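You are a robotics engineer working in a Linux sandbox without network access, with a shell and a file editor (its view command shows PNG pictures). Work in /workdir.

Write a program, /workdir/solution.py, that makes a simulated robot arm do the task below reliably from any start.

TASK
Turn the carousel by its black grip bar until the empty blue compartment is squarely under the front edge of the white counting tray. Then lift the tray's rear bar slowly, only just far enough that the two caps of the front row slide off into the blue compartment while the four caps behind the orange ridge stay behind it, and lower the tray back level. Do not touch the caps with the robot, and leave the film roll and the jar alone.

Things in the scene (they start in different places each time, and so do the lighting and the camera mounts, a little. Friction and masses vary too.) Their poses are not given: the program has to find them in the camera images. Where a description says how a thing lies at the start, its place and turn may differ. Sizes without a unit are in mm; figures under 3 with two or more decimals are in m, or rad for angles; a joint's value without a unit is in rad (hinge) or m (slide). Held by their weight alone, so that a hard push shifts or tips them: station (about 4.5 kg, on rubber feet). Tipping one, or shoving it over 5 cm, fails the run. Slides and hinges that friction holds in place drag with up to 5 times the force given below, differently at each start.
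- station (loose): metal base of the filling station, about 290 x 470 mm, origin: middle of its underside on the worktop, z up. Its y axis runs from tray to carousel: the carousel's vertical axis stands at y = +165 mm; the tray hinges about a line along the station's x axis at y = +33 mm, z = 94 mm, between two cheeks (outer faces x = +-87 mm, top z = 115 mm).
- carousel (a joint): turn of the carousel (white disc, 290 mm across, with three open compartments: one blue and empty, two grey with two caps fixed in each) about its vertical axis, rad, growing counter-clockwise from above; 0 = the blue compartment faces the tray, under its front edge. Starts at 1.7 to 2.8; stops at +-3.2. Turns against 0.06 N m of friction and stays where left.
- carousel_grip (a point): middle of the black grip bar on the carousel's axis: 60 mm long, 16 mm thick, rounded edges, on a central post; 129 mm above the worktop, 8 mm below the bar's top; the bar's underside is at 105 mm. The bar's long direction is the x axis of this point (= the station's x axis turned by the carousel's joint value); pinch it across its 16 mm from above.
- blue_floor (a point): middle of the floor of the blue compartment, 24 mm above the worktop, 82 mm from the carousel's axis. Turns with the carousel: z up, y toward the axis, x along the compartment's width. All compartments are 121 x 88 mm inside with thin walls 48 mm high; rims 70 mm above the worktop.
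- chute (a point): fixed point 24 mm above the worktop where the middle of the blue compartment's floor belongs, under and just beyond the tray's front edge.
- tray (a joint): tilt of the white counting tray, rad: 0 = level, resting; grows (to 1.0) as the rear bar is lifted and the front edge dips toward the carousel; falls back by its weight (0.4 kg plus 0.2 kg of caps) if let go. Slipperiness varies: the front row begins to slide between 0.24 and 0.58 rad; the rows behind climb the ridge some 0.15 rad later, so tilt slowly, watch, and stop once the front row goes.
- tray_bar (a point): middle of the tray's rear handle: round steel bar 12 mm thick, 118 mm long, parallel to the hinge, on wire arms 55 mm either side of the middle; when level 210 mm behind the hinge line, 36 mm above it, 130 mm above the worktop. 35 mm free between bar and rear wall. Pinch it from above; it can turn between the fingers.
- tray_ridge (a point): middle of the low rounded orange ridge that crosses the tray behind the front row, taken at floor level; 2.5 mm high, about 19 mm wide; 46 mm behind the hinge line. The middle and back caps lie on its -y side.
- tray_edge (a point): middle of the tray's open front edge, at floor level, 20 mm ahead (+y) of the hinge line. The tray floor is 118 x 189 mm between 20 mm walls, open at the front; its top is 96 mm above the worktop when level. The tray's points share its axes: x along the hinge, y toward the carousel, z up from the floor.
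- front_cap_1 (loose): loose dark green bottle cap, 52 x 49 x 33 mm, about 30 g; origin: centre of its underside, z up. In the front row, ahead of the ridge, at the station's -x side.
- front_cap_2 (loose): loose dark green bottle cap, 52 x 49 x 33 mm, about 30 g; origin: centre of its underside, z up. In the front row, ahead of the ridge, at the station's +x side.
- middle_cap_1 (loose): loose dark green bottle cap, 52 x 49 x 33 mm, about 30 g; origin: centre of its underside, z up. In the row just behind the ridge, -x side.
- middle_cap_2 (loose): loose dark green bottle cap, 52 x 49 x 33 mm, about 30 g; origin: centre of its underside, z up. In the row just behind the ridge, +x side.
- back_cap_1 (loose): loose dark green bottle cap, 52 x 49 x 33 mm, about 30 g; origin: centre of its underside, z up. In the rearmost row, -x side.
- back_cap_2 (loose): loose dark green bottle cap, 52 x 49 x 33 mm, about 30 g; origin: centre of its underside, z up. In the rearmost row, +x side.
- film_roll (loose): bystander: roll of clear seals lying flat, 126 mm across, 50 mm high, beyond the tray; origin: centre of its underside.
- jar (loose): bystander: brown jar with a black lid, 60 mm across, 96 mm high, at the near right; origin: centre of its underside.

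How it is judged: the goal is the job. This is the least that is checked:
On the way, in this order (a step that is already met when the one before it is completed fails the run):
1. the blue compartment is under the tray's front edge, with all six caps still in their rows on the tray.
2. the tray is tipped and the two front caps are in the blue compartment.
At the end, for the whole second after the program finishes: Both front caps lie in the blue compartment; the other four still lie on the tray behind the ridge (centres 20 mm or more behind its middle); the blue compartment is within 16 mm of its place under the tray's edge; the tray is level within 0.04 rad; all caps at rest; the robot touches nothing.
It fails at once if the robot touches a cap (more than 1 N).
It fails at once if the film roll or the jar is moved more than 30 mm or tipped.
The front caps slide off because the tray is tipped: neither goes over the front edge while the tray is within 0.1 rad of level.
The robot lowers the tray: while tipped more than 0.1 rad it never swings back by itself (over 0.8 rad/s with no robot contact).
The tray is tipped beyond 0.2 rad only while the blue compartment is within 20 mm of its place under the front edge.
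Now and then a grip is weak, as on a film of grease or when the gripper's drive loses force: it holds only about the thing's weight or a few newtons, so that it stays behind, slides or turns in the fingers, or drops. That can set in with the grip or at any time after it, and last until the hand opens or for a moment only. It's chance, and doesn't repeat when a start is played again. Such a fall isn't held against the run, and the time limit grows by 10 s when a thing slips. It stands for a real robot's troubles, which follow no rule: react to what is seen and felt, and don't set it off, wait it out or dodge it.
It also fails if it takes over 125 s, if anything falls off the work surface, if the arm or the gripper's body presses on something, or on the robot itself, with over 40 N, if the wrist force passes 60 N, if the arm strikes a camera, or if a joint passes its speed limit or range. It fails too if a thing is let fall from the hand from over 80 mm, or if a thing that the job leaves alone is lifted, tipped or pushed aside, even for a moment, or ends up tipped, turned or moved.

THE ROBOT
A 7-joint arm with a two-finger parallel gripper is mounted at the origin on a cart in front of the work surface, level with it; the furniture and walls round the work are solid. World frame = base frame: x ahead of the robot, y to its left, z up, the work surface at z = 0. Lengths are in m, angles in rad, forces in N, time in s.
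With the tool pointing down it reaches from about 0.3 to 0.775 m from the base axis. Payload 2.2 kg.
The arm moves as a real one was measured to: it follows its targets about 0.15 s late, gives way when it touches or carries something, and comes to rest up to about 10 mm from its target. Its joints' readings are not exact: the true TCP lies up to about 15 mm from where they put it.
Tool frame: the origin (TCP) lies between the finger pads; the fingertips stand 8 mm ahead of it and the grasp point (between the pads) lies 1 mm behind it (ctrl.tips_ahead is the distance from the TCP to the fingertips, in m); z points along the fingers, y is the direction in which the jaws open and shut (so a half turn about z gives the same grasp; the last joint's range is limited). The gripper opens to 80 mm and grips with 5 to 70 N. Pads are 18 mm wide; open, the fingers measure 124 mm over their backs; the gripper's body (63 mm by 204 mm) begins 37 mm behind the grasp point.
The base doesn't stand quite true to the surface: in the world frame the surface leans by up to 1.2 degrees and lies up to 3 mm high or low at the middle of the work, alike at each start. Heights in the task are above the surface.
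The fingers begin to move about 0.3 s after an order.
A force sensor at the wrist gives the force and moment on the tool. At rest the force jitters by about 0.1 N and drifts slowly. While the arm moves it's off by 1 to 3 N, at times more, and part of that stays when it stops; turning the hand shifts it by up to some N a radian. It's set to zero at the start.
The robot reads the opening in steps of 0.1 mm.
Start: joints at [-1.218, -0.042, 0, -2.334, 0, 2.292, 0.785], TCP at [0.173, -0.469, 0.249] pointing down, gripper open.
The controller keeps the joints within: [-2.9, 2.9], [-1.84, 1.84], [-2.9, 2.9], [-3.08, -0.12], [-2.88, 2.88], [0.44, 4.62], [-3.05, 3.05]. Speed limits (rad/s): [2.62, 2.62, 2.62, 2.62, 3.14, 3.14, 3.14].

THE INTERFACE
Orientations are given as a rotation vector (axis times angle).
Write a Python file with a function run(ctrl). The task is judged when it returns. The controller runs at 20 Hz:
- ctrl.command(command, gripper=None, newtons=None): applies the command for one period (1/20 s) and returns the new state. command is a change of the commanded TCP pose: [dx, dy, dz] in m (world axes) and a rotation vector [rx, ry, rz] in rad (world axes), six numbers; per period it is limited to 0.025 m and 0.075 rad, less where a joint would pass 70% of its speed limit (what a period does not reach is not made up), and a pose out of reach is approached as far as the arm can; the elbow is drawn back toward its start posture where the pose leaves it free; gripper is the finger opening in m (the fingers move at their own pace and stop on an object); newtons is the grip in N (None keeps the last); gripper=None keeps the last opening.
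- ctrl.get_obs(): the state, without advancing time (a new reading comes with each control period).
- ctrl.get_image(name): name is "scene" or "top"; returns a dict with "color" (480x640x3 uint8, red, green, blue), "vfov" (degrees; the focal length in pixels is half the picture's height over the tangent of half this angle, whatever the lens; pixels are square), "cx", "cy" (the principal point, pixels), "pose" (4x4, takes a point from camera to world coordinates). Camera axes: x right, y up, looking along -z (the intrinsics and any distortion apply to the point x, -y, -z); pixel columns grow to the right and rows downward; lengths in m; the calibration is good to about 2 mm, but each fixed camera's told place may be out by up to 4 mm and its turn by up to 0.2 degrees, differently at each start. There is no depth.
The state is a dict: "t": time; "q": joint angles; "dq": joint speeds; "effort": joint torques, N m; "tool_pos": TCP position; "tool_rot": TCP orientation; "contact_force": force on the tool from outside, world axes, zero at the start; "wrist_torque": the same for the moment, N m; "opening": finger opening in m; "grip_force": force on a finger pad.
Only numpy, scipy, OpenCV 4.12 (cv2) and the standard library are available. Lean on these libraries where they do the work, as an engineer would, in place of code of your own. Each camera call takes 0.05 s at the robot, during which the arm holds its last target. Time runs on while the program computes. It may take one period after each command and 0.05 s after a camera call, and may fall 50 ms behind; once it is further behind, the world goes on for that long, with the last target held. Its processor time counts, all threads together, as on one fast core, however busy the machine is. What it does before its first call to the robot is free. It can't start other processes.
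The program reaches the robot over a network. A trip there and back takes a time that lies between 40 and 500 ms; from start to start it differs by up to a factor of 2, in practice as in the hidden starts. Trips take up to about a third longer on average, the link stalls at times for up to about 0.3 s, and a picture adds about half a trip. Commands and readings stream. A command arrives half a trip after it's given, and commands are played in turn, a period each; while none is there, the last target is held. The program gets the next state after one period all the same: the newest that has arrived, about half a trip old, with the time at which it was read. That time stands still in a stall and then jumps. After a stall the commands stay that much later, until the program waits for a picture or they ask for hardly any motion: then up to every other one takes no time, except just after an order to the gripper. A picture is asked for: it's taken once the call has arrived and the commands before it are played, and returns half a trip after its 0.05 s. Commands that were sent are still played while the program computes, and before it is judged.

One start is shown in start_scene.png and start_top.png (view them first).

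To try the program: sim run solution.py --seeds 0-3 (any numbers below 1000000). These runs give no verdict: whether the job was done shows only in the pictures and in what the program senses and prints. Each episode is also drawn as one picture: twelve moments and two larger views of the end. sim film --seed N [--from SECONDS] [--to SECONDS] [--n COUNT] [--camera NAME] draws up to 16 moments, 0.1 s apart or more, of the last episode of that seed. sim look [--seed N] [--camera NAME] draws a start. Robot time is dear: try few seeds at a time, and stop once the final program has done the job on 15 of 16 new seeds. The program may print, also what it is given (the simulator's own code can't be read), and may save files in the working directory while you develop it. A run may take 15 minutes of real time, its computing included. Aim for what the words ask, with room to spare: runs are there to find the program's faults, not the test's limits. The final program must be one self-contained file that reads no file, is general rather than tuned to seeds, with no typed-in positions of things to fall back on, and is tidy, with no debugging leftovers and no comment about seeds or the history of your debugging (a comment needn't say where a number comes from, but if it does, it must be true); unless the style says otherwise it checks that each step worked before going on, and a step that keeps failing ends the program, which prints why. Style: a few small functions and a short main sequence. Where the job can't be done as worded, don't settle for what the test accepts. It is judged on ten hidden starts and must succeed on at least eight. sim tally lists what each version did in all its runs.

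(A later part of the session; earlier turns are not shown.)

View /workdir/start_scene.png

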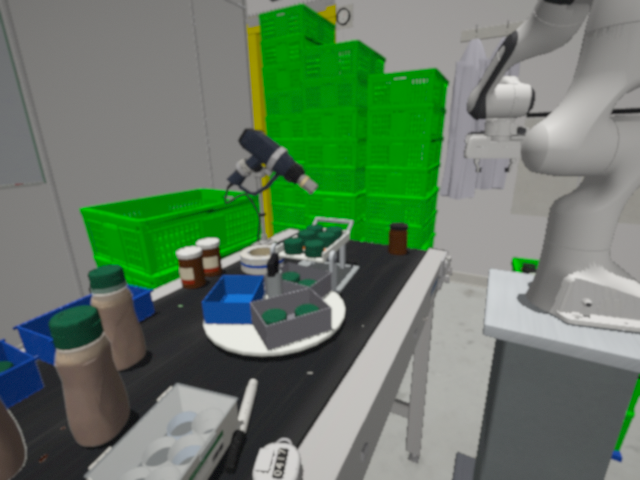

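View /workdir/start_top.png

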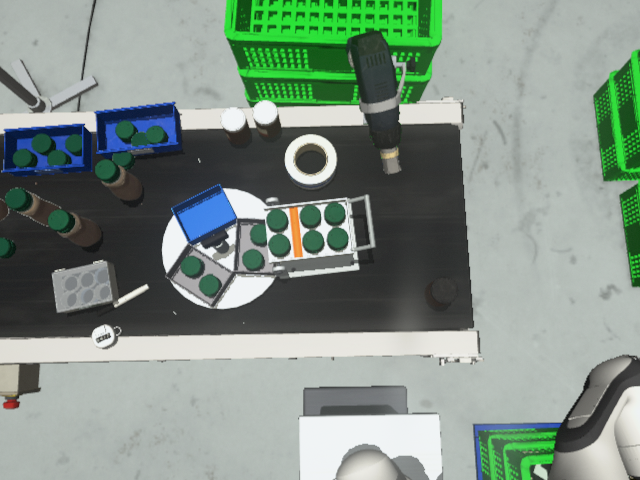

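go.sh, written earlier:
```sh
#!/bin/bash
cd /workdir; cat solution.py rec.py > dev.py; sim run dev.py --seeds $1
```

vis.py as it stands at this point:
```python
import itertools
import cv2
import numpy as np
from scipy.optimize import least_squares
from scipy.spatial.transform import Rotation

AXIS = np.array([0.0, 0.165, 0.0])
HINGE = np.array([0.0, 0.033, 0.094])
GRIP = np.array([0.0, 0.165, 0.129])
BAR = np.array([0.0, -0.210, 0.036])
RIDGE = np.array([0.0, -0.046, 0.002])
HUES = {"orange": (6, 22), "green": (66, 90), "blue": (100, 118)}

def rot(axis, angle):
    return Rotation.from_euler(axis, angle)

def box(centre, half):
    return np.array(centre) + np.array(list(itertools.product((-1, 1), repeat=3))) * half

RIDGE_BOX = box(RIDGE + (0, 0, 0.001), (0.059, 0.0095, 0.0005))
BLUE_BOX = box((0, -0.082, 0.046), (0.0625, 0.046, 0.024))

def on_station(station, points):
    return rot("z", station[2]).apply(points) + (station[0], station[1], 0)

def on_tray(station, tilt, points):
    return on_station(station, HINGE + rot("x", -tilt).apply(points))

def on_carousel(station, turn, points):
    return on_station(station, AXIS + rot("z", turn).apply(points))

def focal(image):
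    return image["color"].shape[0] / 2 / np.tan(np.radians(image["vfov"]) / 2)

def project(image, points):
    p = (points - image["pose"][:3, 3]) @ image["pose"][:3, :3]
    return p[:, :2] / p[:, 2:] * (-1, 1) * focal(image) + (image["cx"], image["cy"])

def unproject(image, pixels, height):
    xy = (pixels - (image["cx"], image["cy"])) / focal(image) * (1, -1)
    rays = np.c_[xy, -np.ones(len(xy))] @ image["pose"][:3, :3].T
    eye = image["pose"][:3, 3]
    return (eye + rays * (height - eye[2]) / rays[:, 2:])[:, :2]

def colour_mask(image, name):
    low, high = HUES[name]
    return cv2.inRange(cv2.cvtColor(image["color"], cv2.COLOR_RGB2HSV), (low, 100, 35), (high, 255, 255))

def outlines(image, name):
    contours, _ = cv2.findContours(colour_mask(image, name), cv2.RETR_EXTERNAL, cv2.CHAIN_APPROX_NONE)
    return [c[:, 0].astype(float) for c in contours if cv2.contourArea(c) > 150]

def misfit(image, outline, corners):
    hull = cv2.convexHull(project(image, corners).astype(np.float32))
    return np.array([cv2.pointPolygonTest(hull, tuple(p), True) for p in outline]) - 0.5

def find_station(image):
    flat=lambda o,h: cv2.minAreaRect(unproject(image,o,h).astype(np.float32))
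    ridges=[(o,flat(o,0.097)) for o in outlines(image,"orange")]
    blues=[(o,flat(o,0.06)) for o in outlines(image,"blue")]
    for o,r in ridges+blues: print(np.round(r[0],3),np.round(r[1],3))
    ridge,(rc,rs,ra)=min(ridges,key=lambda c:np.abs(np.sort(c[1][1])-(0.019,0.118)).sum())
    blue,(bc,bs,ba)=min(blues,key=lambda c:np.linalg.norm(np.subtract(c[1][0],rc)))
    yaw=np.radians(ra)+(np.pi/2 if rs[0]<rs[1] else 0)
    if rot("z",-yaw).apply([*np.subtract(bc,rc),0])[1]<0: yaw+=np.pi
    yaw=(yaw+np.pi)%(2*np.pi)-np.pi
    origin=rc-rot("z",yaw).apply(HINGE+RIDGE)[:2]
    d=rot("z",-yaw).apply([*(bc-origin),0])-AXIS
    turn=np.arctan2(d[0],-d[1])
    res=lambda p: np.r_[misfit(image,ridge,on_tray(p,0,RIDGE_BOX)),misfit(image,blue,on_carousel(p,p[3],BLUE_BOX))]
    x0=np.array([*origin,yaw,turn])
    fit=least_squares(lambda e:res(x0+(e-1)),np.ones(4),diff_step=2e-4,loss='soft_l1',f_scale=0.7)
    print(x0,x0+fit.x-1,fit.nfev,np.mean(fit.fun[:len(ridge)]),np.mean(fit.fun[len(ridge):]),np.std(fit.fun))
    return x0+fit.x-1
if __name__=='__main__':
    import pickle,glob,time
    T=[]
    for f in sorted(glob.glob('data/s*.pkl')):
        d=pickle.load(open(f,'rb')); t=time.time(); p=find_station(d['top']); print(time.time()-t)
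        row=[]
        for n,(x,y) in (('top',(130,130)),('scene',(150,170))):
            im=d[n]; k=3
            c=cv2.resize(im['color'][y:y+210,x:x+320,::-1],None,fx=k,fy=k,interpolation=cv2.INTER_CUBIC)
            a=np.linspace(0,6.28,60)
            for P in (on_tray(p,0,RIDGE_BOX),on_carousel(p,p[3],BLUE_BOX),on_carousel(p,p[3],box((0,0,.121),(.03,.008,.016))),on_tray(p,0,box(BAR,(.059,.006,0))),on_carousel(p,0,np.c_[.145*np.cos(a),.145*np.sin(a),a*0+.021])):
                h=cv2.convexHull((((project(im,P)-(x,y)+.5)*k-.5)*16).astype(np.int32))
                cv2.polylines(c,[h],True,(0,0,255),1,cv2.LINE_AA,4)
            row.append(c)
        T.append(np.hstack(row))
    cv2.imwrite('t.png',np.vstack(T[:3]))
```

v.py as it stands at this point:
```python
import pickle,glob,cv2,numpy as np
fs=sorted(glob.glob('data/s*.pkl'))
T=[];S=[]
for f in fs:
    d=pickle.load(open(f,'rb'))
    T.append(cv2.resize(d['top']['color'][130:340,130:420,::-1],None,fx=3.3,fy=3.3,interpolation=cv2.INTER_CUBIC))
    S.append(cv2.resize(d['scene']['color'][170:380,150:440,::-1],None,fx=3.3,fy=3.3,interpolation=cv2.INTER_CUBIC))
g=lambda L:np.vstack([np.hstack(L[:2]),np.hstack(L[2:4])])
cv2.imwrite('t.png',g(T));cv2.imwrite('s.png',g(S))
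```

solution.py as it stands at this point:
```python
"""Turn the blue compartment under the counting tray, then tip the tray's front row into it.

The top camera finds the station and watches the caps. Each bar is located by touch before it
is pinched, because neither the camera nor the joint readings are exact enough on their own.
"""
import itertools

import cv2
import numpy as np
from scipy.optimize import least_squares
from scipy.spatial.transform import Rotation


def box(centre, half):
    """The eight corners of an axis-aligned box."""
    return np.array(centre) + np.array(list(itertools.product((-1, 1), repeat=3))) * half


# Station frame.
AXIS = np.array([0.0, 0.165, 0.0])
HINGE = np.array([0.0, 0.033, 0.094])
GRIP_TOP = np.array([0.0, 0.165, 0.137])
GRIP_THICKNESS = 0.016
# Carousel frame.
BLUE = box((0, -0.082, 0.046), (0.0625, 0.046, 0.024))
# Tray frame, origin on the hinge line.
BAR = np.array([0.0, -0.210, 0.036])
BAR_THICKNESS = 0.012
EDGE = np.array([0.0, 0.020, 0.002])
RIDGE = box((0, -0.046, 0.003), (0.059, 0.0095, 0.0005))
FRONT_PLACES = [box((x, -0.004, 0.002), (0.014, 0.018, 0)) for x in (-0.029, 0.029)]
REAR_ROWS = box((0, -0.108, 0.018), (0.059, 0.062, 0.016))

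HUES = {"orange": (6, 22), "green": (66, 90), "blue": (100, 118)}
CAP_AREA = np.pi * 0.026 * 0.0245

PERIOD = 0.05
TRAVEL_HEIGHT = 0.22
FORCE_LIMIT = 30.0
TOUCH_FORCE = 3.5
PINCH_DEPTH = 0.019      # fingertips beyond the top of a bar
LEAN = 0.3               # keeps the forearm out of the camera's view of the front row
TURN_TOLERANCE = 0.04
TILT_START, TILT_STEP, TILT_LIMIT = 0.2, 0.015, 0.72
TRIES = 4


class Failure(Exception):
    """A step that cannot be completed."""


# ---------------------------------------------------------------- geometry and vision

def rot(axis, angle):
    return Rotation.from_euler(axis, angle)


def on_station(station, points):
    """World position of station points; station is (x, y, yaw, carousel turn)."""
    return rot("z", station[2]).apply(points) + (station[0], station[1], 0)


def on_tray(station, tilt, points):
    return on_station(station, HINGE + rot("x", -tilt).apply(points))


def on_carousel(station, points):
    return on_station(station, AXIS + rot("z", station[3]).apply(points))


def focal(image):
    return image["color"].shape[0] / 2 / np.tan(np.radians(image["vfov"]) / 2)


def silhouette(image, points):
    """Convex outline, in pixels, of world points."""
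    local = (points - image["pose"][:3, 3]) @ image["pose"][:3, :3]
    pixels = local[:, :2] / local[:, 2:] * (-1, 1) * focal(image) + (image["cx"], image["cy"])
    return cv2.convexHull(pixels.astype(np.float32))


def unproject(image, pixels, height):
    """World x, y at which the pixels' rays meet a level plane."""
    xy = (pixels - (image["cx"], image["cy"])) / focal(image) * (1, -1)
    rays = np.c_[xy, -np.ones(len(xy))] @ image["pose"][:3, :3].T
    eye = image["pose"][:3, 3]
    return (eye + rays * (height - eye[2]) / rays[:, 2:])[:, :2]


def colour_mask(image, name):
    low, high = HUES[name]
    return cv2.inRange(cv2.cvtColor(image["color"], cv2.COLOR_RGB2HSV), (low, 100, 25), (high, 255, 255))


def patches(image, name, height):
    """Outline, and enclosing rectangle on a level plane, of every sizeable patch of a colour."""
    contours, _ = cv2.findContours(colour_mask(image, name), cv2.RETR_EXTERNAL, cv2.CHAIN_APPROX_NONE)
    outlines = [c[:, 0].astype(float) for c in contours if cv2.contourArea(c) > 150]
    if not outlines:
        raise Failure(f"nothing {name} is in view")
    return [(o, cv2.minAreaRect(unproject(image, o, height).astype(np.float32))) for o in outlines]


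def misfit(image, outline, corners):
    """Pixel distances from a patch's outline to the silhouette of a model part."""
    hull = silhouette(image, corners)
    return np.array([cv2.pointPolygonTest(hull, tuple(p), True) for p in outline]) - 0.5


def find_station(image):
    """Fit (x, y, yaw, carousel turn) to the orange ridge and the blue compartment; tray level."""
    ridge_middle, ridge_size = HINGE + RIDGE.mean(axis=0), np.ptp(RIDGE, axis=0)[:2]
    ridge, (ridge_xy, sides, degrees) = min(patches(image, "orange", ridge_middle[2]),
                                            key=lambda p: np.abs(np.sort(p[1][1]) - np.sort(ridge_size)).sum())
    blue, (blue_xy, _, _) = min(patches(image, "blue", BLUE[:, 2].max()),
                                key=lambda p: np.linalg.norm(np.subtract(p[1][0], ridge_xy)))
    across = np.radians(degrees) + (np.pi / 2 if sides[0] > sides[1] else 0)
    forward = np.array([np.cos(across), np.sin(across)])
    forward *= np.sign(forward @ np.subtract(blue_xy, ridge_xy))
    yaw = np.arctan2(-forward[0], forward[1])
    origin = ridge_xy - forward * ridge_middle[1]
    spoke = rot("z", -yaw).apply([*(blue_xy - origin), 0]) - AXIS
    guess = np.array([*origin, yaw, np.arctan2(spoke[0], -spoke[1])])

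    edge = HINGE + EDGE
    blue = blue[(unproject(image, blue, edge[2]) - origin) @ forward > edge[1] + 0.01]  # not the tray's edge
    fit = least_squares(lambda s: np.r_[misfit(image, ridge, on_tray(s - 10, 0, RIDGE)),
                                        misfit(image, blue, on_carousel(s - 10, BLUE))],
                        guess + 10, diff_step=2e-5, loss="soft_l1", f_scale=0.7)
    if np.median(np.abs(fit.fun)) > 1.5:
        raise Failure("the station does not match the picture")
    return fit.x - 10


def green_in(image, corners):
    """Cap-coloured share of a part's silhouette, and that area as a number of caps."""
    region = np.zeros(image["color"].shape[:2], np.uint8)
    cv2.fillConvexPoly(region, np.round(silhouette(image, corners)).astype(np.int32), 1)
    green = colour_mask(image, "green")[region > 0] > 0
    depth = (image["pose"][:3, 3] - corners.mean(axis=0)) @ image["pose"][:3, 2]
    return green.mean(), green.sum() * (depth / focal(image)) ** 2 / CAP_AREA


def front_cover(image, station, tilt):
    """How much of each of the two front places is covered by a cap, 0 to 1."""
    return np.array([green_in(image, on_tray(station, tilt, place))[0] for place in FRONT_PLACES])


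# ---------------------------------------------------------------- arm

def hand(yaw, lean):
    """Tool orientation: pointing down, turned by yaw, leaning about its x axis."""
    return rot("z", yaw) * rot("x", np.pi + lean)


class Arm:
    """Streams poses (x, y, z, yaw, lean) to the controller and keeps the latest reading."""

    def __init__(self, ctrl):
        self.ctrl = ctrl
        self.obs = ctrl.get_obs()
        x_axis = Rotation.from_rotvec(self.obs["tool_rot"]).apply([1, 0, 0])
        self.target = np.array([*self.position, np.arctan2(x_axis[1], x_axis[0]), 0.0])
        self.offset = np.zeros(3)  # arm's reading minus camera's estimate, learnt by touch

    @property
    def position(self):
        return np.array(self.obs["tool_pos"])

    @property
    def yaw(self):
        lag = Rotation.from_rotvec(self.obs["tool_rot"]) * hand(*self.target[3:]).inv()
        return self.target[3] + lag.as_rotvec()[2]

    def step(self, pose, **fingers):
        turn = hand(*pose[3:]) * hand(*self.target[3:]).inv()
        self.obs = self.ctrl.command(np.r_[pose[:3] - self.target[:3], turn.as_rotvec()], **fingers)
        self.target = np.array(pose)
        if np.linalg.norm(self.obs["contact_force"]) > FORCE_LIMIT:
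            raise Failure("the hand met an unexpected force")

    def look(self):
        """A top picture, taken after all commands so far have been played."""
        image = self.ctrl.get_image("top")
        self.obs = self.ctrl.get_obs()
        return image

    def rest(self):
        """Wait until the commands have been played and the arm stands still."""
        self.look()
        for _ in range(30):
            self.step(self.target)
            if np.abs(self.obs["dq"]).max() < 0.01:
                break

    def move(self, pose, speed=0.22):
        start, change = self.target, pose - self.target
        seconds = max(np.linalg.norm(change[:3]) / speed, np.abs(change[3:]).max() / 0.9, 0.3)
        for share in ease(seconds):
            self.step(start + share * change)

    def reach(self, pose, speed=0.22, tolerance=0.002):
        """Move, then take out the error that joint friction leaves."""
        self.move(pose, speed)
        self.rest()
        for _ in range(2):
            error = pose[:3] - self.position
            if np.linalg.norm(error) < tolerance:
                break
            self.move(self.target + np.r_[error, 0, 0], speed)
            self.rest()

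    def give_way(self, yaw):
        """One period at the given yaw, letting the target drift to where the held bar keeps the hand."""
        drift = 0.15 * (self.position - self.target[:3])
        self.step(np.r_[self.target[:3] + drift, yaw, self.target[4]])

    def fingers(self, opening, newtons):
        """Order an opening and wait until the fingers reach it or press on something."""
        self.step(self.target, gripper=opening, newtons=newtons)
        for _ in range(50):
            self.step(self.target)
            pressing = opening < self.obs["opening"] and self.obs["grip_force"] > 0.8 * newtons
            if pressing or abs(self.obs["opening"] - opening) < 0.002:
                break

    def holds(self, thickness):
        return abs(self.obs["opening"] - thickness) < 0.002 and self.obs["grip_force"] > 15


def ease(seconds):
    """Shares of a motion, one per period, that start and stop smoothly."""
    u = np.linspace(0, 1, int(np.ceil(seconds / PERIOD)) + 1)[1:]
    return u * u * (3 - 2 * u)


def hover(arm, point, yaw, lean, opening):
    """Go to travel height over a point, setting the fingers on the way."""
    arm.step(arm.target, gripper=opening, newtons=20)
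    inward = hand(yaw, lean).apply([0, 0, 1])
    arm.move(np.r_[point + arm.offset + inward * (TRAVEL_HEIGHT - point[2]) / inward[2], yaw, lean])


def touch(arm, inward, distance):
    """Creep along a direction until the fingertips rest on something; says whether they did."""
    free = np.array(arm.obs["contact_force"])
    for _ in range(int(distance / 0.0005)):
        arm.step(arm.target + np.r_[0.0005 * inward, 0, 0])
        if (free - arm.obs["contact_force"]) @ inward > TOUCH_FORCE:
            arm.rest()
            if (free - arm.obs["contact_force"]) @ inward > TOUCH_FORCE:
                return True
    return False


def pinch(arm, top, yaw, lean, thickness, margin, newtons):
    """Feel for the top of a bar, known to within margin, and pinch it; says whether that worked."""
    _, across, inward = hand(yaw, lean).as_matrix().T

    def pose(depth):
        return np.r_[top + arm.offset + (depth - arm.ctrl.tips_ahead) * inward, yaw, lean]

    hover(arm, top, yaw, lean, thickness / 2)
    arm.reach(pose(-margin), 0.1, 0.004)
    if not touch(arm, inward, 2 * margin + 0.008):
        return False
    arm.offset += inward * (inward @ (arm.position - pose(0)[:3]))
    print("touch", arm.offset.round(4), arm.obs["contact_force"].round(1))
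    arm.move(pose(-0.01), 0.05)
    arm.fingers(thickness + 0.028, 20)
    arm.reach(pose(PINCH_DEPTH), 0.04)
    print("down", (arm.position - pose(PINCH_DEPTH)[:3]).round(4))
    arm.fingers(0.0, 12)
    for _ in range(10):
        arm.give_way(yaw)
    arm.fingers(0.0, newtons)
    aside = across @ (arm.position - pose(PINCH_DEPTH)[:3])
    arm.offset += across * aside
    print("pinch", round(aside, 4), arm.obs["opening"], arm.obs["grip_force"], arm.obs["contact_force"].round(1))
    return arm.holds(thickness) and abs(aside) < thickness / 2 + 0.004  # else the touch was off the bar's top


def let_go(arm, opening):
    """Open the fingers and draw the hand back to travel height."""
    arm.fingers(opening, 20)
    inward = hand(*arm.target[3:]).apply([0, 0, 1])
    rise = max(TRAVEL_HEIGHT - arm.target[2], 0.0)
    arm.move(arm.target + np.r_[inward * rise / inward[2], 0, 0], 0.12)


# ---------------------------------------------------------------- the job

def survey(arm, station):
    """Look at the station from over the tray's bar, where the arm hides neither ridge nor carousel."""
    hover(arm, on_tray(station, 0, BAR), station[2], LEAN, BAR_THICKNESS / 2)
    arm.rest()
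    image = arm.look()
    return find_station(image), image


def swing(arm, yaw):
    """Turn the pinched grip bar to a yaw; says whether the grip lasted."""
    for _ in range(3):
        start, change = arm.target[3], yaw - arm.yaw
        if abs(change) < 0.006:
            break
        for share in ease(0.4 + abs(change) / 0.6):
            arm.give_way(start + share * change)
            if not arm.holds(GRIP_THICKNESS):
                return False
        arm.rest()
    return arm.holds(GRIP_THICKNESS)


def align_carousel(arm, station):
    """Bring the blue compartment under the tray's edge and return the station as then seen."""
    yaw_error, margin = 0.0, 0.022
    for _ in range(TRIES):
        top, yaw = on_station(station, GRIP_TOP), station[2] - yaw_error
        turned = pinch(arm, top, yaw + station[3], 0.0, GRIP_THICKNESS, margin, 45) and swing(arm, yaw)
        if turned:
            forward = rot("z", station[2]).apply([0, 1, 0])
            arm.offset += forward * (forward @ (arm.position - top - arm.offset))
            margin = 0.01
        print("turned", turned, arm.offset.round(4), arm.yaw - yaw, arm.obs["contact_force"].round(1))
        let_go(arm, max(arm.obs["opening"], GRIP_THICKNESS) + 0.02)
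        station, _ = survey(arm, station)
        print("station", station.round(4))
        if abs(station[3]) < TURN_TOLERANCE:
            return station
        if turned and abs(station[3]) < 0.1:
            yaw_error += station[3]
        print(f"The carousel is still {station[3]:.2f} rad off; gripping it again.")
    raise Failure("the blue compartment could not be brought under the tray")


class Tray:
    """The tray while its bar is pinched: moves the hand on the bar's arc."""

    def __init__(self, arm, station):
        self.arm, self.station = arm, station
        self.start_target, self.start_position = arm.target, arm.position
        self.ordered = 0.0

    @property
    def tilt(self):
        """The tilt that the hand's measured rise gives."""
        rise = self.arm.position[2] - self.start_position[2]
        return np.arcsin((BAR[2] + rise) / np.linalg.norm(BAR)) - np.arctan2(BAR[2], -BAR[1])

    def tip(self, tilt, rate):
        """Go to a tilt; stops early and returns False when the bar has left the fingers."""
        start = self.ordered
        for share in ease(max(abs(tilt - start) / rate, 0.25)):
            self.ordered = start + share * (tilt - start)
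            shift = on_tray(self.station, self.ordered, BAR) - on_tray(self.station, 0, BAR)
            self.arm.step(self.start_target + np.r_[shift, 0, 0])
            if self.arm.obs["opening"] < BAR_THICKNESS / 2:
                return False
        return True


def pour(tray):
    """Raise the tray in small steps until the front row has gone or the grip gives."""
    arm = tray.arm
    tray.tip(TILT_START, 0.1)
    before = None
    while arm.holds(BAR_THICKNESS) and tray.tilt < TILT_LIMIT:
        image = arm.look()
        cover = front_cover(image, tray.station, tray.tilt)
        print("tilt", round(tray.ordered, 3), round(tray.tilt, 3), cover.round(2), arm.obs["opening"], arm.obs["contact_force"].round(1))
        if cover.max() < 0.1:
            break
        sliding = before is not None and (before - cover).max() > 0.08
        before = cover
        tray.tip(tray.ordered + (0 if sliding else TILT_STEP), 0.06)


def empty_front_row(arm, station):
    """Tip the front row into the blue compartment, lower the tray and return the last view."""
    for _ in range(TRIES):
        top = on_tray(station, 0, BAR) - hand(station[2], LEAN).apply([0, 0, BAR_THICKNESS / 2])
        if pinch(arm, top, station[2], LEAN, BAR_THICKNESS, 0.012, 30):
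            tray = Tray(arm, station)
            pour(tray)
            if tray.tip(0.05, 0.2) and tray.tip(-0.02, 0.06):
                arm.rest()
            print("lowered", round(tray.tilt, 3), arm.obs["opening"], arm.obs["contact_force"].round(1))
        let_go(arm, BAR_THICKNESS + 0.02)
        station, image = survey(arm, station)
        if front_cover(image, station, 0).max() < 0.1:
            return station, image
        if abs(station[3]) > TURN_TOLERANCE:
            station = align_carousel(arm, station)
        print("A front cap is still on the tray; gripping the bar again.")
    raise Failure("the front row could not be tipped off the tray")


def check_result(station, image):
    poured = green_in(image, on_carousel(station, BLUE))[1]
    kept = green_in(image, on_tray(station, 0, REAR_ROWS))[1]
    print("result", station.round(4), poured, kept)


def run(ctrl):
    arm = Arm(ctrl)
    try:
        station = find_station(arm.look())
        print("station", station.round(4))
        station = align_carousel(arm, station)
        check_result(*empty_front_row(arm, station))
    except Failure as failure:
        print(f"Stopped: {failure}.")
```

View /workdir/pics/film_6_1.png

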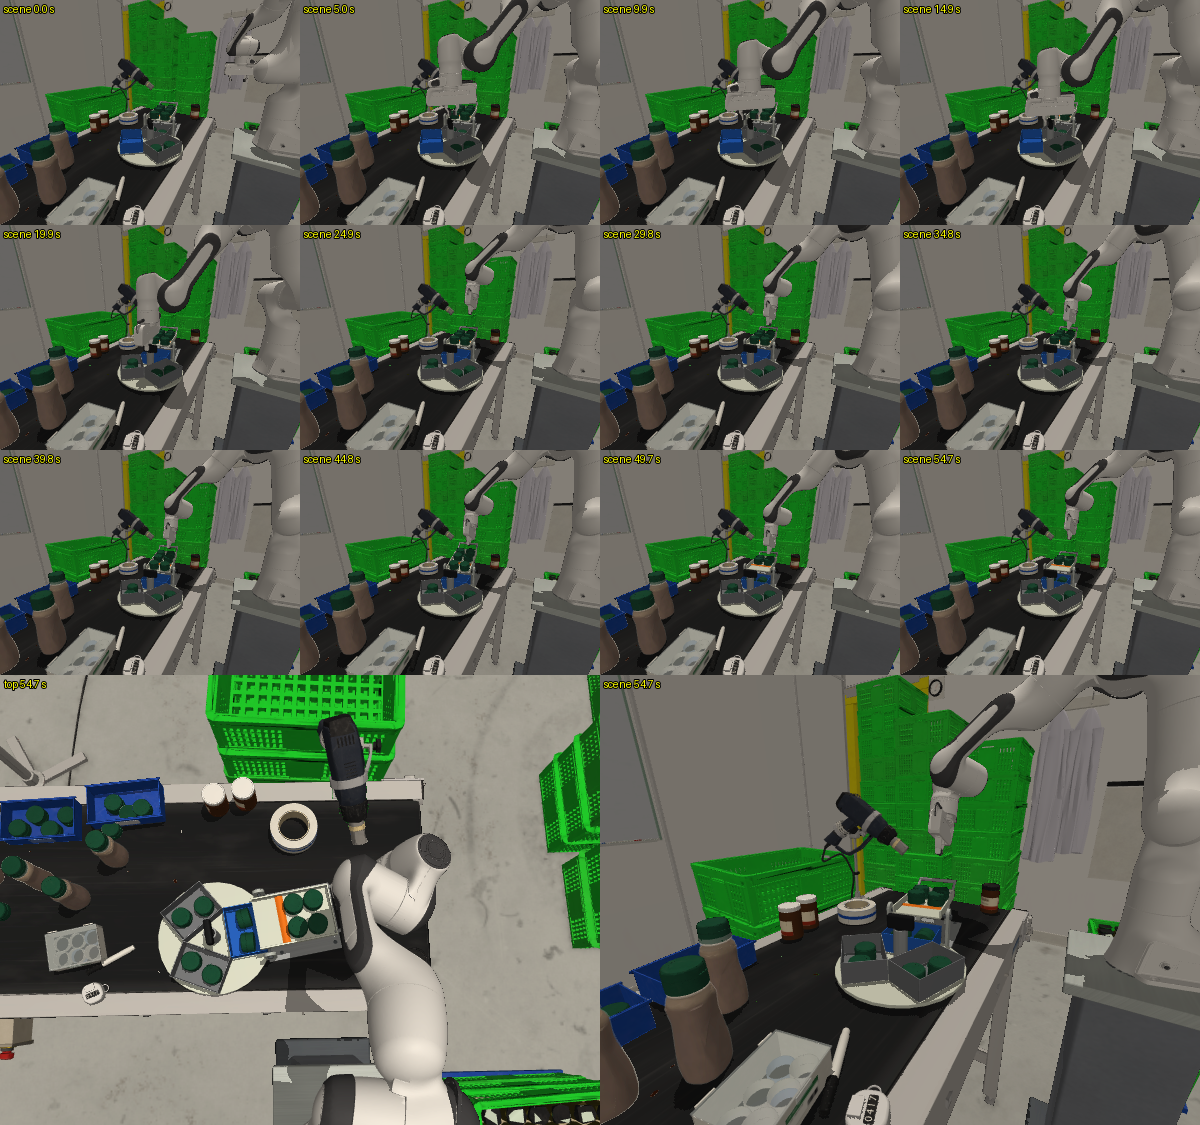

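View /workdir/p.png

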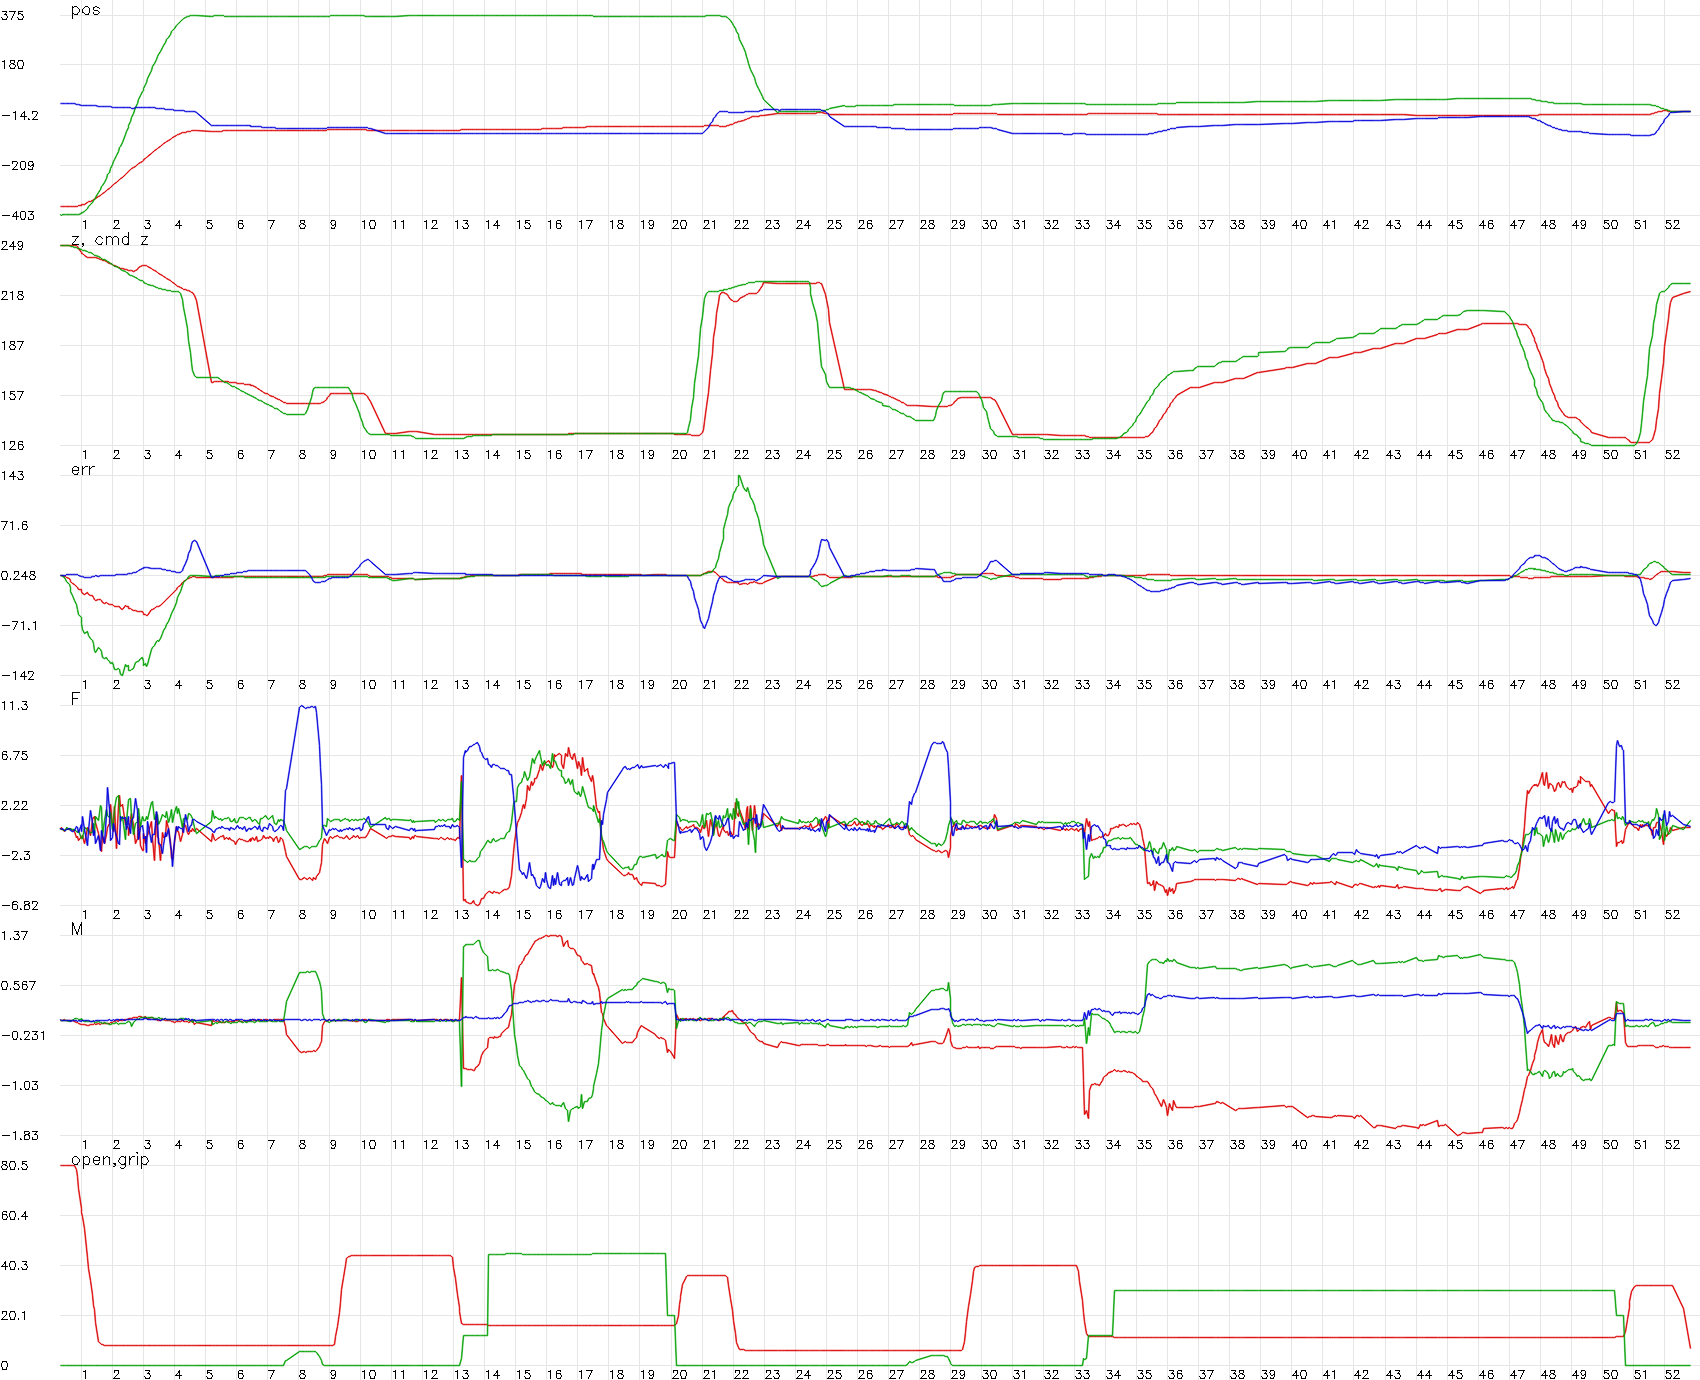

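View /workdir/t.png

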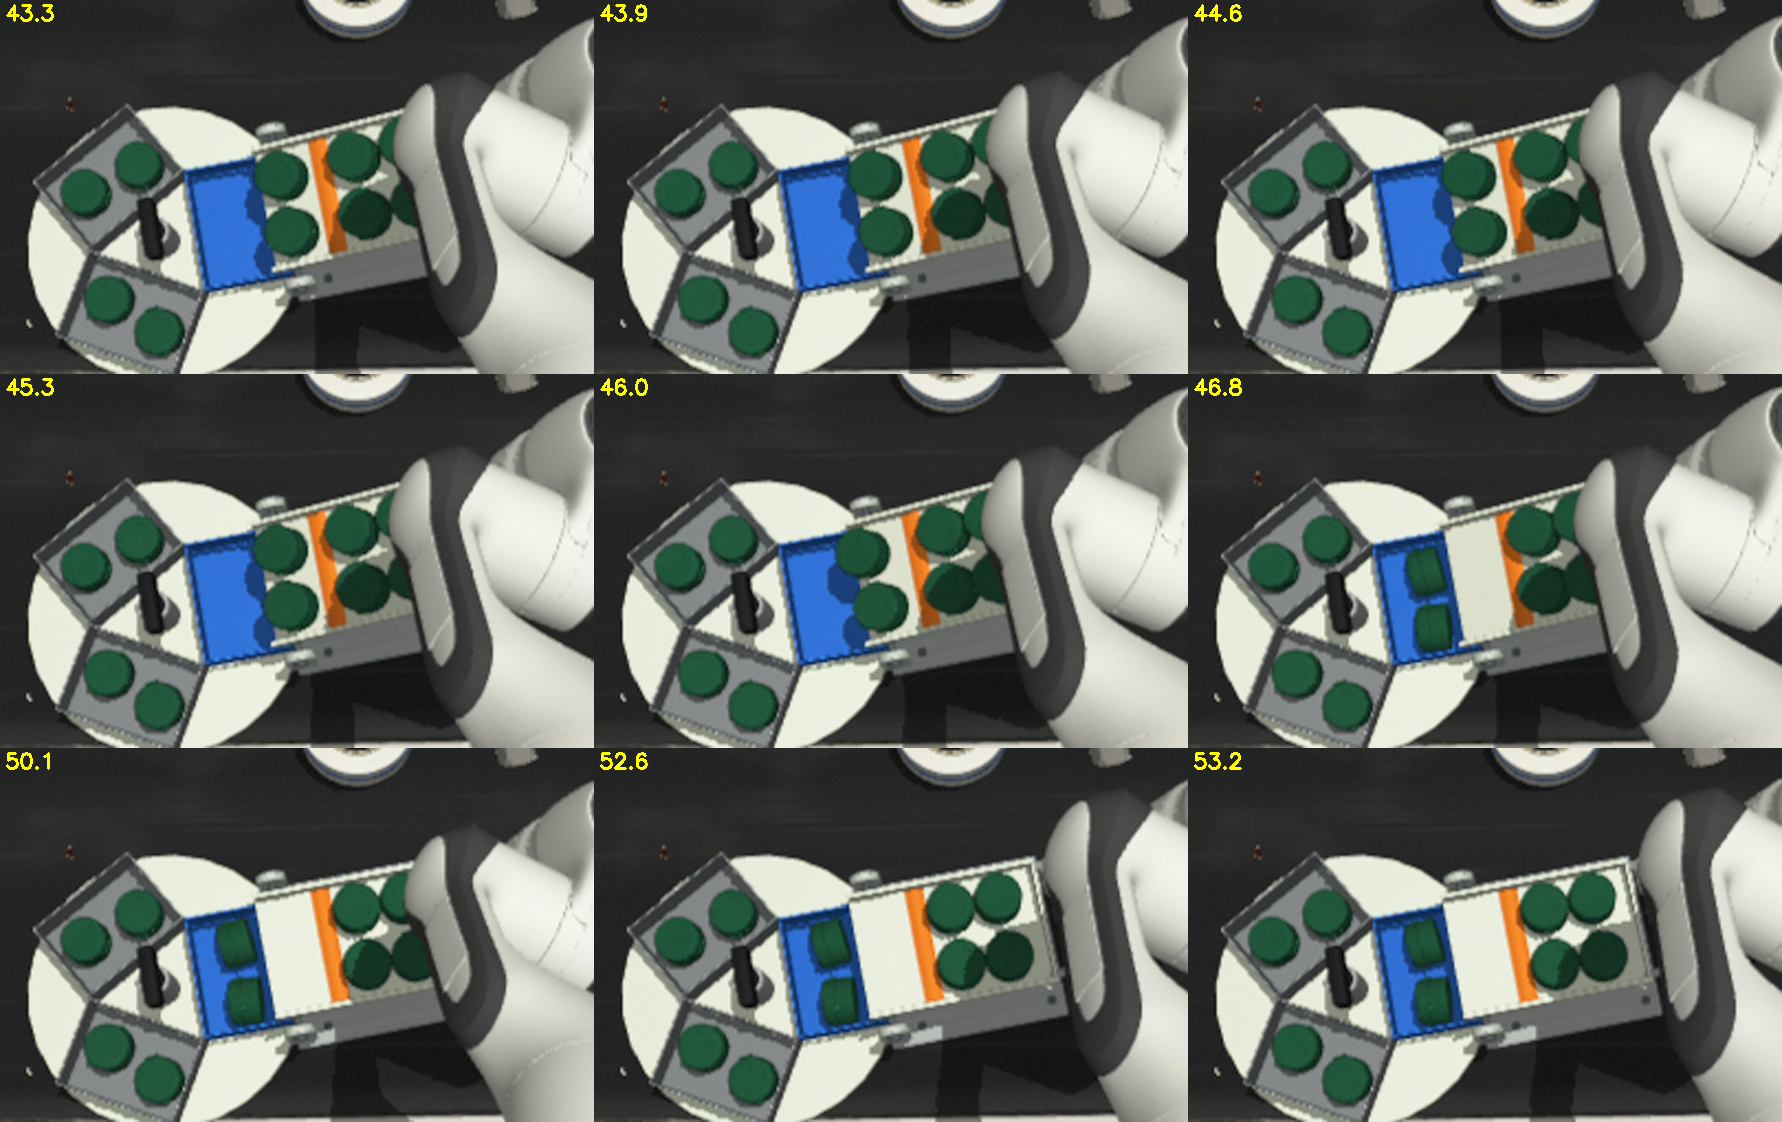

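```bash
cd /workdir; cat > edit.py <<'E'
s=open('solution.py').read()
def rep(a,b,new):
    global s
    i=s.index(a); j=s.index(b,i) if b else len(s)
    s=s[:i]+new+s[j:]
s=s.replace("import least_squares","import approx_fprime, least_squares")
s=s.replace("GRIP_THICKNESS = 0.016\n","GRIP_THICKNESS = 0.016\nCAROUSEL_REACH = 0.155   # no part of a compartment is further from the axis\n")
s=s.replace("CAP_AREA = np.pi * 0.026 * 0.0245\n","")
s=s.replace("TILT_START, TILT_STEP, TILT_LIMIT = 0.2, 0.015, 0.72\n","""TILT_START, TILT_STEP, TILT_LIMIT = 0.2, 0.015, 0.7
TILT_WINDOW = 0.1        # most tilt added once a front cap has gone, or the rear rows would follow
EMPTY = 0.1              # cover below which a front place counts as empty
""")
rep("def patches(","def misfit(",'''def outlines(image, name):
    """Pixel outline of every sizeable patch of a colour."""
    contours, _ = cv2.findContours(colour_mask(image, name), cv2.RETR_EXTERNAL, cv2.CHAIN_APPROX_NONE)
    found = [c[:, 0].astype(float) for c in contours if cv2.contourArea(c) > 120]
    if not found:
        raise Failure(f"nothing {name} is in view")
    return found


''')
rep("def find_station(","# ---------------------------------------------------------------- arm",'''def find_ridge(image):
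    """Outline, world x, y and crosswise direction of the orange patch that is most like the ridge."""
    height, size = HINGE[2] + RIDGE[:, 2].mean(), np.sort(np.ptp(RIDGE, axis=0)[:2])
    patches = [(o, cv2.minAreaRect(unproject(image, o, height).astype(np.float32)))
               for o in outlines(image, "orange")]
    outline, (middle, sides, degrees) = min(patches, key=lambda p: np.abs(np.sort(p[1][1]) - size).sum())
    angle = np.radians(degrees) + (np.pi / 2 if sides[0] > sides[1] else 0)
    return outline, np.array(middle), np.array([np.cos(angle), np.sin(angle)])


def find_station(image):
    """Fit (x, y, yaw, carousel turn) to the orange ridge and the blue compartment; tray level."""
    ridge, ridge_xy, crosswise = find_ridge(image)
    ridge_y = HINGE[1] + RIDGE[:, 1].mean()
    blue = np.vstack(outlines(image, "blue"))
    blue_xy = unproject(image, blue, BLUE[:, 2].max())

    def on_disc(forward):
        return np.linalg.norm(blue_xy - ridge_xy - forward * (AXIS[1] - ridge_y), axis=1) < CAROUSEL_REACH

    forward = max((crosswise, -crosswise), key=lambda f: on_disc(f).sum())
    origin, yaw = ridge_xy - forward * ridge_y, np.arctan2(-forward[0], forward[1])
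    clear_of_tray = (blue_xy - origin) @ forward > HINGE[1] + EDGE[1] + 0.012
    keep = on_disc(forward) & clear_of_tray
    if keep.sum() < 50:
        raise Failure("the blue compartment is not in view")
    spoke = rot("z", -yaw).apply([*(blue_xy[keep].mean(axis=0) - origin), 0]) - AXIS

    def residuals(station):
        return np.r_[misfit(image, ridge, on_tray(station, 0, RIDGE)),
                     misfit(image, blue[keep], on_carousel(station, BLUE))]

    fit = least_squares(residuals, [*origin, yaw, np.arctan2(spoke[0], -spoke[1])],
                        jac=lambda station: approx_fprime(station, residuals, 2e-4),
                        loss="cauchy", x_scale=(1, 1, 10, 10), max_nfev=40)
    if np.median(np.abs(fit.fun)) > 1.5:
        raise Failure("the station does not match the picture")
    return fit.x


def green_in(image, corners):
    """For each pixel in a part's silhouette, whether it has the colour of a cap."""
    region = np.zeros(image["color"].shape[:2], np.uint8)
    cv2.fillConvexPoly(region, np.round(silhouette(image, corners)).astype(np.int32), 1)
    return colour_mask(image, "green")[region > 0] > 0


def front_cover(image, station, tilt):
    """How much of each of the two front places is covered by a cap, 0 to 1."""
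    return np.array([green_in(image, on_tray(station, tilt, place)).mean() for place in FRONT_PLACES])


def rear_area(image, station):
    """Pixels of cap behind the ridge of the level tray."""
    return green_in(image, on_tray(station, 0, REAR_ROWS)).sum()


''')
s=s.replace('''        drift = 0.15 * (self.position - self.target[:3])
        self.step(np.r_[self.target[:3] + drift, yaw, self.target[4]])''','''        xy = self.target[:2] + 0.15 * (self.position - self.target[:3])[:2]
        self.step(np.r_[xy, self.target[2], yaw, self.target[4]])''')
rep("def pinch(","def let_go(",'''def pinch(arm, top, yaw, lean, thickness, margin, newtons):
    """Feel for the top of a bar, known to within margin, and pinch it; says whether that worked."""
    _, across, inward = hand(yaw, lean).as_matrix().T
    expected = top + arm.offset - arm.ctrl.tips_ahead * inward

    def pose(aside, depth):
        return np.r_[expected + aside * across + depth * inward, yaw, lean]

    hover(arm, top, yaw, lean, thickness / 2)
    for aside in (0.0, thickness, -thickness):
        arm.reach(pose(aside, -margin), 0.1, 0.004)
        if touch(arm, inward, 2 * margin + 0.008):
            break
        arm.move(pose(aside, -margin), 0.1)
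    else:
        return False
    depth = inward @ (arm.position - expected)
    arm.move(pose(aside, min(depth, 0.0) - 0.01), 0.05)
    arm.fingers(thickness + 0.028, 20)
    arm.reach(pose(aside, depth + PINCH_DEPTH), 0.04)
    arm.fingers(0.0, 12)
    for _ in range(10):
        arm.give_way(yaw)
    arm.fingers(0.0, newtons)
    if not arm.holds(thickness):
        return False
    centre = across @ (arm.position - expected)
    touched_top = abs(centre - aside) < thickness / 2 + 0.005  # and not the bar's flank
    arm.offset += centre * across + (depth * inward if touched_top else 0)
    return touched_top


''')
rep("def survey(","def swing(",'''def survey(arm, station):
    """Park the hand behind the tray, where the arm hides nothing, and find the station afresh."""
    hover(arm, on_tray(station, 0, BAR - (0, 0.04, 0)), station[2], LEAN, BAR_THICKNESS / 2)
    arm.rest()
    image = arm.look()
    return find_station(image), image


''')
rep("def align_carousel(",None,'''def align_carousel(arm, station):
    """Bring the blue compartment under the tray's edge and return the station as then seen."""
    yaw_error, margin = 0.0, 0.024
    for _ in range(TRIES):
        top, yaw = on_station(station, GRIP_TOP), station[2] - yaw_error
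        turned = False
        if pinch(arm, top, yaw + station[3], 0.0, GRIP_THICKNESS, margin, 45):
            turned, margin = swing(arm, yaw), 0.01
        if turned:  # the jaws now measure the arm's offset in the direction that matters at the tray's bar
            forward = rot("z", station[2]).apply([0, 1, 0])
            arm.offset += forward * (forward @ (arm.position - top - arm.offset))
        let_go(arm, 0.06)
        station, _ = survey(arm, station)
        if abs(station[3]) < TURN_TOLERANCE:
            return station
        if turned and abs(station[3]) < 0.1:
            yaw_error += station[3]
        print(f"The carousel is still {station[3]:.2f} rad off.")
    raise Failure("the blue compartment could not be brought under the tray")


class Tray:
    """Moves the hand on the arc of the tray's bar, and remembers how far tipping may go."""

    def __init__(self, arm):
        self.arm = arm
        self.first_look = TILT_START  # no cap slides below this tilt
        self.limit = TILT_LIMIT
        self.station = self.level_target = self.level_height = None
        self.ordered = 0.0

    def take(self, station):
        """Pinch the bar of the level tray; says whether that worked."""
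        top = on_tray(station, 0, BAR) - hand(station[2], LEAN).apply([0, 0, BAR_THICKNESS / 2])
        held = pinch(self.arm, top, station[2], LEAN, BAR_THICKNESS, 0.013, 30)
        self.station, self.ordered = station, 0.0
        self.level_target, self.level_height = self.arm.target, self.arm.position[2]
        return held

    @property
    def tilt(self):
        """The tilt that the hand's measured rise gives."""
        rise = self.arm.position[2] - self.level_height
        return np.arcsin((BAR[2] + rise) / np.linalg.norm(BAR)) - np.arctan2(BAR[2], -BAR[1])

    def tip(self, tilt, rate):
        """Go to a tilt. Stops, with False, if the bar is lost, or on the way up if the grip weakens."""
        start = self.ordered
        for share in ease(max(abs(tilt - start) / rate, 0.25)):
            self.ordered = start + share * (tilt - start)
            shift = on_tray(self.station, self.ordered, BAR) - on_tray(self.station, 0, BAR)
            self.arm.step(self.level_target + np.r_[shift, 0, 0])
            lost = self.arm.obs["opening"] < BAR_THICKNESS / 2
            if lost or (tilt > start and not self.arm.holds(BAR_THICKNESS)):
                return False
        return True

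    def pour(self):
        """Rise in small steps, pausing while a cap slides, until the front row has gone."""
        held, before = self.tip(self.first_look, 0.1), np.zeros(2)
        while held and self.tilt < self.limit and self.ordered < self.limit + 0.15:
            image = self.arm.look()
            cover = front_cover(image, self.station, self.tilt)
            if cover.max() < EMPTY or not self.arm.holds(BAR_THICKNESS):
                break
            if cover.min() < EMPTY < before.min():
                self.limit = min(self.limit, self.tilt + TILT_WINDOW)
            self.first_look = max(self.first_look, self.tilt - 0.06)
            sliding, before = (before - cover).max() > 0.08, cover
            held = self.tip(self.ordered + (0 if sliding else TILT_STEP), 0.06)

    def lower(self):
        """Set the tray down, slowly at the last and aiming a little low, as the arm falls short."""
        if self.tip(min(self.ordered, 0.05), 0.2) and self.tip(-0.025, 0.06):
            self.arm.rest()
        else:
            print("The tray's bar slipped out of the fingers.")


def empty_front_row(arm, station, cap_area):
    """Tip the front row into the blue compartment, lower the tray and return the last view."""
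    tray = Tray(arm)
    for _ in range(TRIES):
        if tray.take(station):
            tray.pour()
            tray.lower()
        let_go(arm, BAR_THICKNESS + 0.02)
        station, image = survey(arm, station)
        if rear_area(image, station) < 3.4 * cap_area:
            raise Failure("fewer than four caps are left behind the ridge")
        if front_cover(image, station, 0).max() < EMPTY:
            return station, image
        print("A front cap is still on the tray.")
        if abs(station[3]) > TURN_TOLERANCE:
            station = align_carousel(arm, station)
    raise Failure("the front row could not be tipped off the tray")


def check_compartment(station, image, cap_area):
    if abs(station[3]) > 0.1:
        raise Failure("the blue compartment has turned away from the tray's edge")
    if green_in(image, on_carousel(station, BLUE)).sum() < 1.1 * cap_area:
        raise Failure("two caps cannot be seen in the blue compartment")


def run(ctrl):
    arm = Arm(ctrl)
    try:
        image = arm.look()
        station = find_station(image)
        cap_area = rear_area(image, station) / 4
        station = align_carousel(arm, station)
        station, image = empty_front_row(arm, station, cap_area)
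        check_compartment(station, image, cap_area)
        print("Done: the front row is in the blue compartment, four caps are behind the ridge.")
    except Failure as failure:
        print(f"Stopped: {failure}.")
''')
open('solution.py','w').write(s)
E
python3 edit.py
cat > diag.py <<'E'

def _wrap(owner,name,show):
    f=owner[name] if isinstance(owner,dict) else getattr(owner,name)
    def g(*a,**k):
        r=f(*a,**k); show(r,*a); return r
    owner.__setitem__(name,g) if isinstance(owner,dict) else setattr(owner,name,g)
_G=globals(); _cov=[]
_wrap(_G,'find_station',lambda r,*a: print('station',r.round(4)))
_wrap(_G,'pinch',lambda r,arm,*a: print('pinch',r,(arm.offset*1e3).round(1),round(arm.obs['opening'],4),round(arm.obs['grip_force'],1)))
_wrap(_G,'swing',lambda r,arm,y: print('swing',r,round(arm.yaw-y,3),round(arm.obs['opening'],4),round(arm.obs['grip_force'],1)))
_wrap(_G,'front_cover',lambda r,im,s,t: _cov.append((round(float(t),3),r.round(2).tolist())))
_wrap(Tray,'pour',lambda r,t: (print('pour',len(_cov),_cov[-4:],round(t.arm.obs['opening'],4),round(t.arm.obs['grip_force'],1)),_cov.clear()))
_wrap(Tray,'lower',lambda r,t: print('lower',round(t.tilt,3),t.arm.obs['contact_force'].round(1)))
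_wrap(_G,'check_compartment',lambda r,s,im,c: print('areas',round(rear_area(im,s)/c,2),round(green_in(im,on_carousel(s,BLUE)).sum()/c,2)))
E
sed -i 's/solution.py rec.py/solution.py diag.py $2 rec.py/' go.sh
python3 - <<'E'
import pickle,glob,time,solution as S
for f in sorted(glob.glob('data/s*.pkl')):
    im=pickle.load(open(f,'rb'))['top']; t=time.time(); s=S.find_station(im); print(s.round(4),S.rear_area(im,s),S.front_cover(im,s,0),round(time.time()-t,3))
log,imgs,msgs=pickle.load(open('data/r516212544.pkl','rb'))
for i in (10,11,-1):
    im=imgs[i][3]
    try: s=S.find_station(im); print(s.round(4),S.rear_area(im,s))
    except S.Failure as e: print(imgs[i][1],e)
E
./go.sh 2-5
```

```text
[0.4986 0.1448 0.1772 2.0522] 1481 [0.96943231 0.95780591] 0.058
[ 0.4819  0.1122 -0.1705  2.3805] 1424 [0.94090909 0.95927602] 0.037
[0.4807 0.0899 0.033  1.8086] 1422 [0.9650655  0.96069869] 0.038
[ 0.5031  0.0183 -0.1963  2.6057] 1519 [0.907173   0.93852459] 0.047
[ 0.4984  0.1447  0.1814 -0.0119] 1164
[ 0.4985  0.1447  0.1818 -0.0121] 1121
[ 0.4984  0.1447  0.1809 -0.0126] 1489
seed 2: ran (61.77 s, 0.07 s of it while the program computed)
  peaks (forces smoothed over 0.04 s; joint_speed as a share of its limit): {'wrist_N': 14.91, 'joint_speed': 0.28}
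  printed:
    [  0.3 #0] station [ 0.4819  0.1122 -0.1705  2.3805]
    [ 15.0 #249] pinch True [-1.9 -1.4  6.8] 0.016 44.5
    [ 22.1 #366] swing True -0.006 0.0158 45.0
    [ 27.0 #447] station [ 0.4811  0.1118 -0.1596 -0.0217]
    [ 37.9 #623] pinch True [-2.5 -4.9  3.3] 0.0113 30.1
    [ 53.2 #777] pour 20 [(0.385, [1.0, 1.0]), (0.399, [1.0, 1.0]), (0.417, [1.0, 1.0]), (0.43, [0.0, 0.0])] 0.0112 30.0
    [ 57.2 #847] lower 0.003 [-0.4  0.1  4.6]
    [ 60.3 #894] station [ 0.4812  0.1115 -0.1603 -0.0168]
    [ 60.3 #894] areas 4.02 1.48
    [ 60.3 #894] Done: the front row is in the blue compartment, four caps are behind the ridge.
    data/r88246214.pkl
seed 3: ran (63.83 s, 0.08 s of it while the program computed)
  peaks (forces smoothed over 0.04 s; joint_speed as a share of its limit): {'wrist_N': 11.16, 'joint_speed': 0.31}
  printed:
    [  0.2 #0] station [0.4807 0.0899 0.033  1.8086]
    [ 13.8 #231] pinch True [3.9 1.1 6.2] 0.0159 44.8
    [ 19.0 #317] swing True -0.004 0.0158 45.0
    [ 25.0 #422] station [ 0.4805  0.0895  0.0397 -0.0168]
    [ 35.3 #588] pinch True [ 4.  -1.1  4. ] 0.0112 30.0
    [ 54.8 #776] pour 26 [(0.48, [1.0, 1.0]), (0.497, [1.0, 0.99]), (0.512, [0.8, 0.8]), (0.515, [0.0, 0.0])] 0.0112 30.0
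    [ 59.2 #856] lower 0.001 [-0.3  0.3  4.4]
    [ 62.3 #902] station [ 0.4805  0.0894  0.0379 -0.0145]
    [ 62.3 #902] areas 4.02 1.5
    [ 62.3 #902] Done: the front row is in the blue compartment, four caps are behind the ridge.
    data/r517923913.pkl
seed 4: ran (60.63 s, 0.07 s of it while the program computed)
  peaks (forces smoothed over 0.04 s; joint_speed as a share of its limit): {'wrist_N': 11.43, 'joint_speed': 0.3}
  printed:
    [  0.3 #0] station [ 0.4737  0.0652 -0.1721  2.3721]
    [ 14.2 #235] pinch True [3.9 2.9 6.7] 0.0159 44.8
    [ 21.2 #351] swing True -0.006 0.0158 44.9
    [ 25.9 #430] station [ 0.4732  0.0649 -0.1653 -0.0111]
    [ 36.5 #599] pinch True [ 2.6 -4.7  3.2] 0.0112 30.0
    [ 52.0 #752] pour 20 [(0.386, [1.0, 1.0]), (0.401, [1.0, 1.0]), (0.417, [0.4, 0.66]), (0.421, [0.0, 0.0])] 0.0112 30.0
    [ 55.9 #822] lower 0.003 [-0.3 -0.2  4.6]
    [ 59.1 #869] station [ 0.4733  0.0647 -0.1665 -0.0071]
    [ 59.1 #869] areas 4.03 1.52
    [ 59.1 #869] Done: the front row is in the blue compartment, four caps are behind the ridge.
    data/r323716639.pkl
seed 5: ran (57.18 s, 0.16 s of it while the program computed)
  peaks (forces smoothed over 0.04 s; joint_speed as a share of its limit): {'wrist_N': 11.3, 'joint_speed': 0.29}
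  printed:
    [  0.4 #0] station [ 0.5148  0.061  -0.089   1.7641]
    [ 14.3 #235] pinch True [4.1 0.4 7.1] 0.0159 44.8
    [ 19.3 #320] swing True -0.005 0.0158 44.9
    [ 24.2 #400] station [ 0.5145  0.061  -0.0837 -0.0095]
    [ 34.9 #572] pinch True [ 3.6 -5.1  4.2] 0.0112 30.0
    [ 48.6 #707] pour 17 [(0.342, [1.0, 0.99]), (0.358, [1.0, 0.99]), (0.375, [0.31, 0.08]), (0.377, [0.0, 0.0])] 0.0112 30.0
    [ 52.3 #772] lower 0.0 [-0.6 -0.3  4.1]
    [ 55.6 #818] station [ 0.5145  0.0609 -0.0834 -0.0097]
    [ 55.6 #818] areas 4.0 1.52
    [ 55.6 #818] Done: the front row is in the blue compartment, four caps are behind the ridge.
    data/r413518345.pkl
seed 2 drawn, picture: /workdir/pics/film_10_2.png
seed 3 drawn, picture: /workdir/pics/film_10_3.png
seed 4 drawn, picture: /workdir/pics/film_10_4.png
seed 5 drawn, picture: /workdir/pics/film_10_5.png
4 run
```

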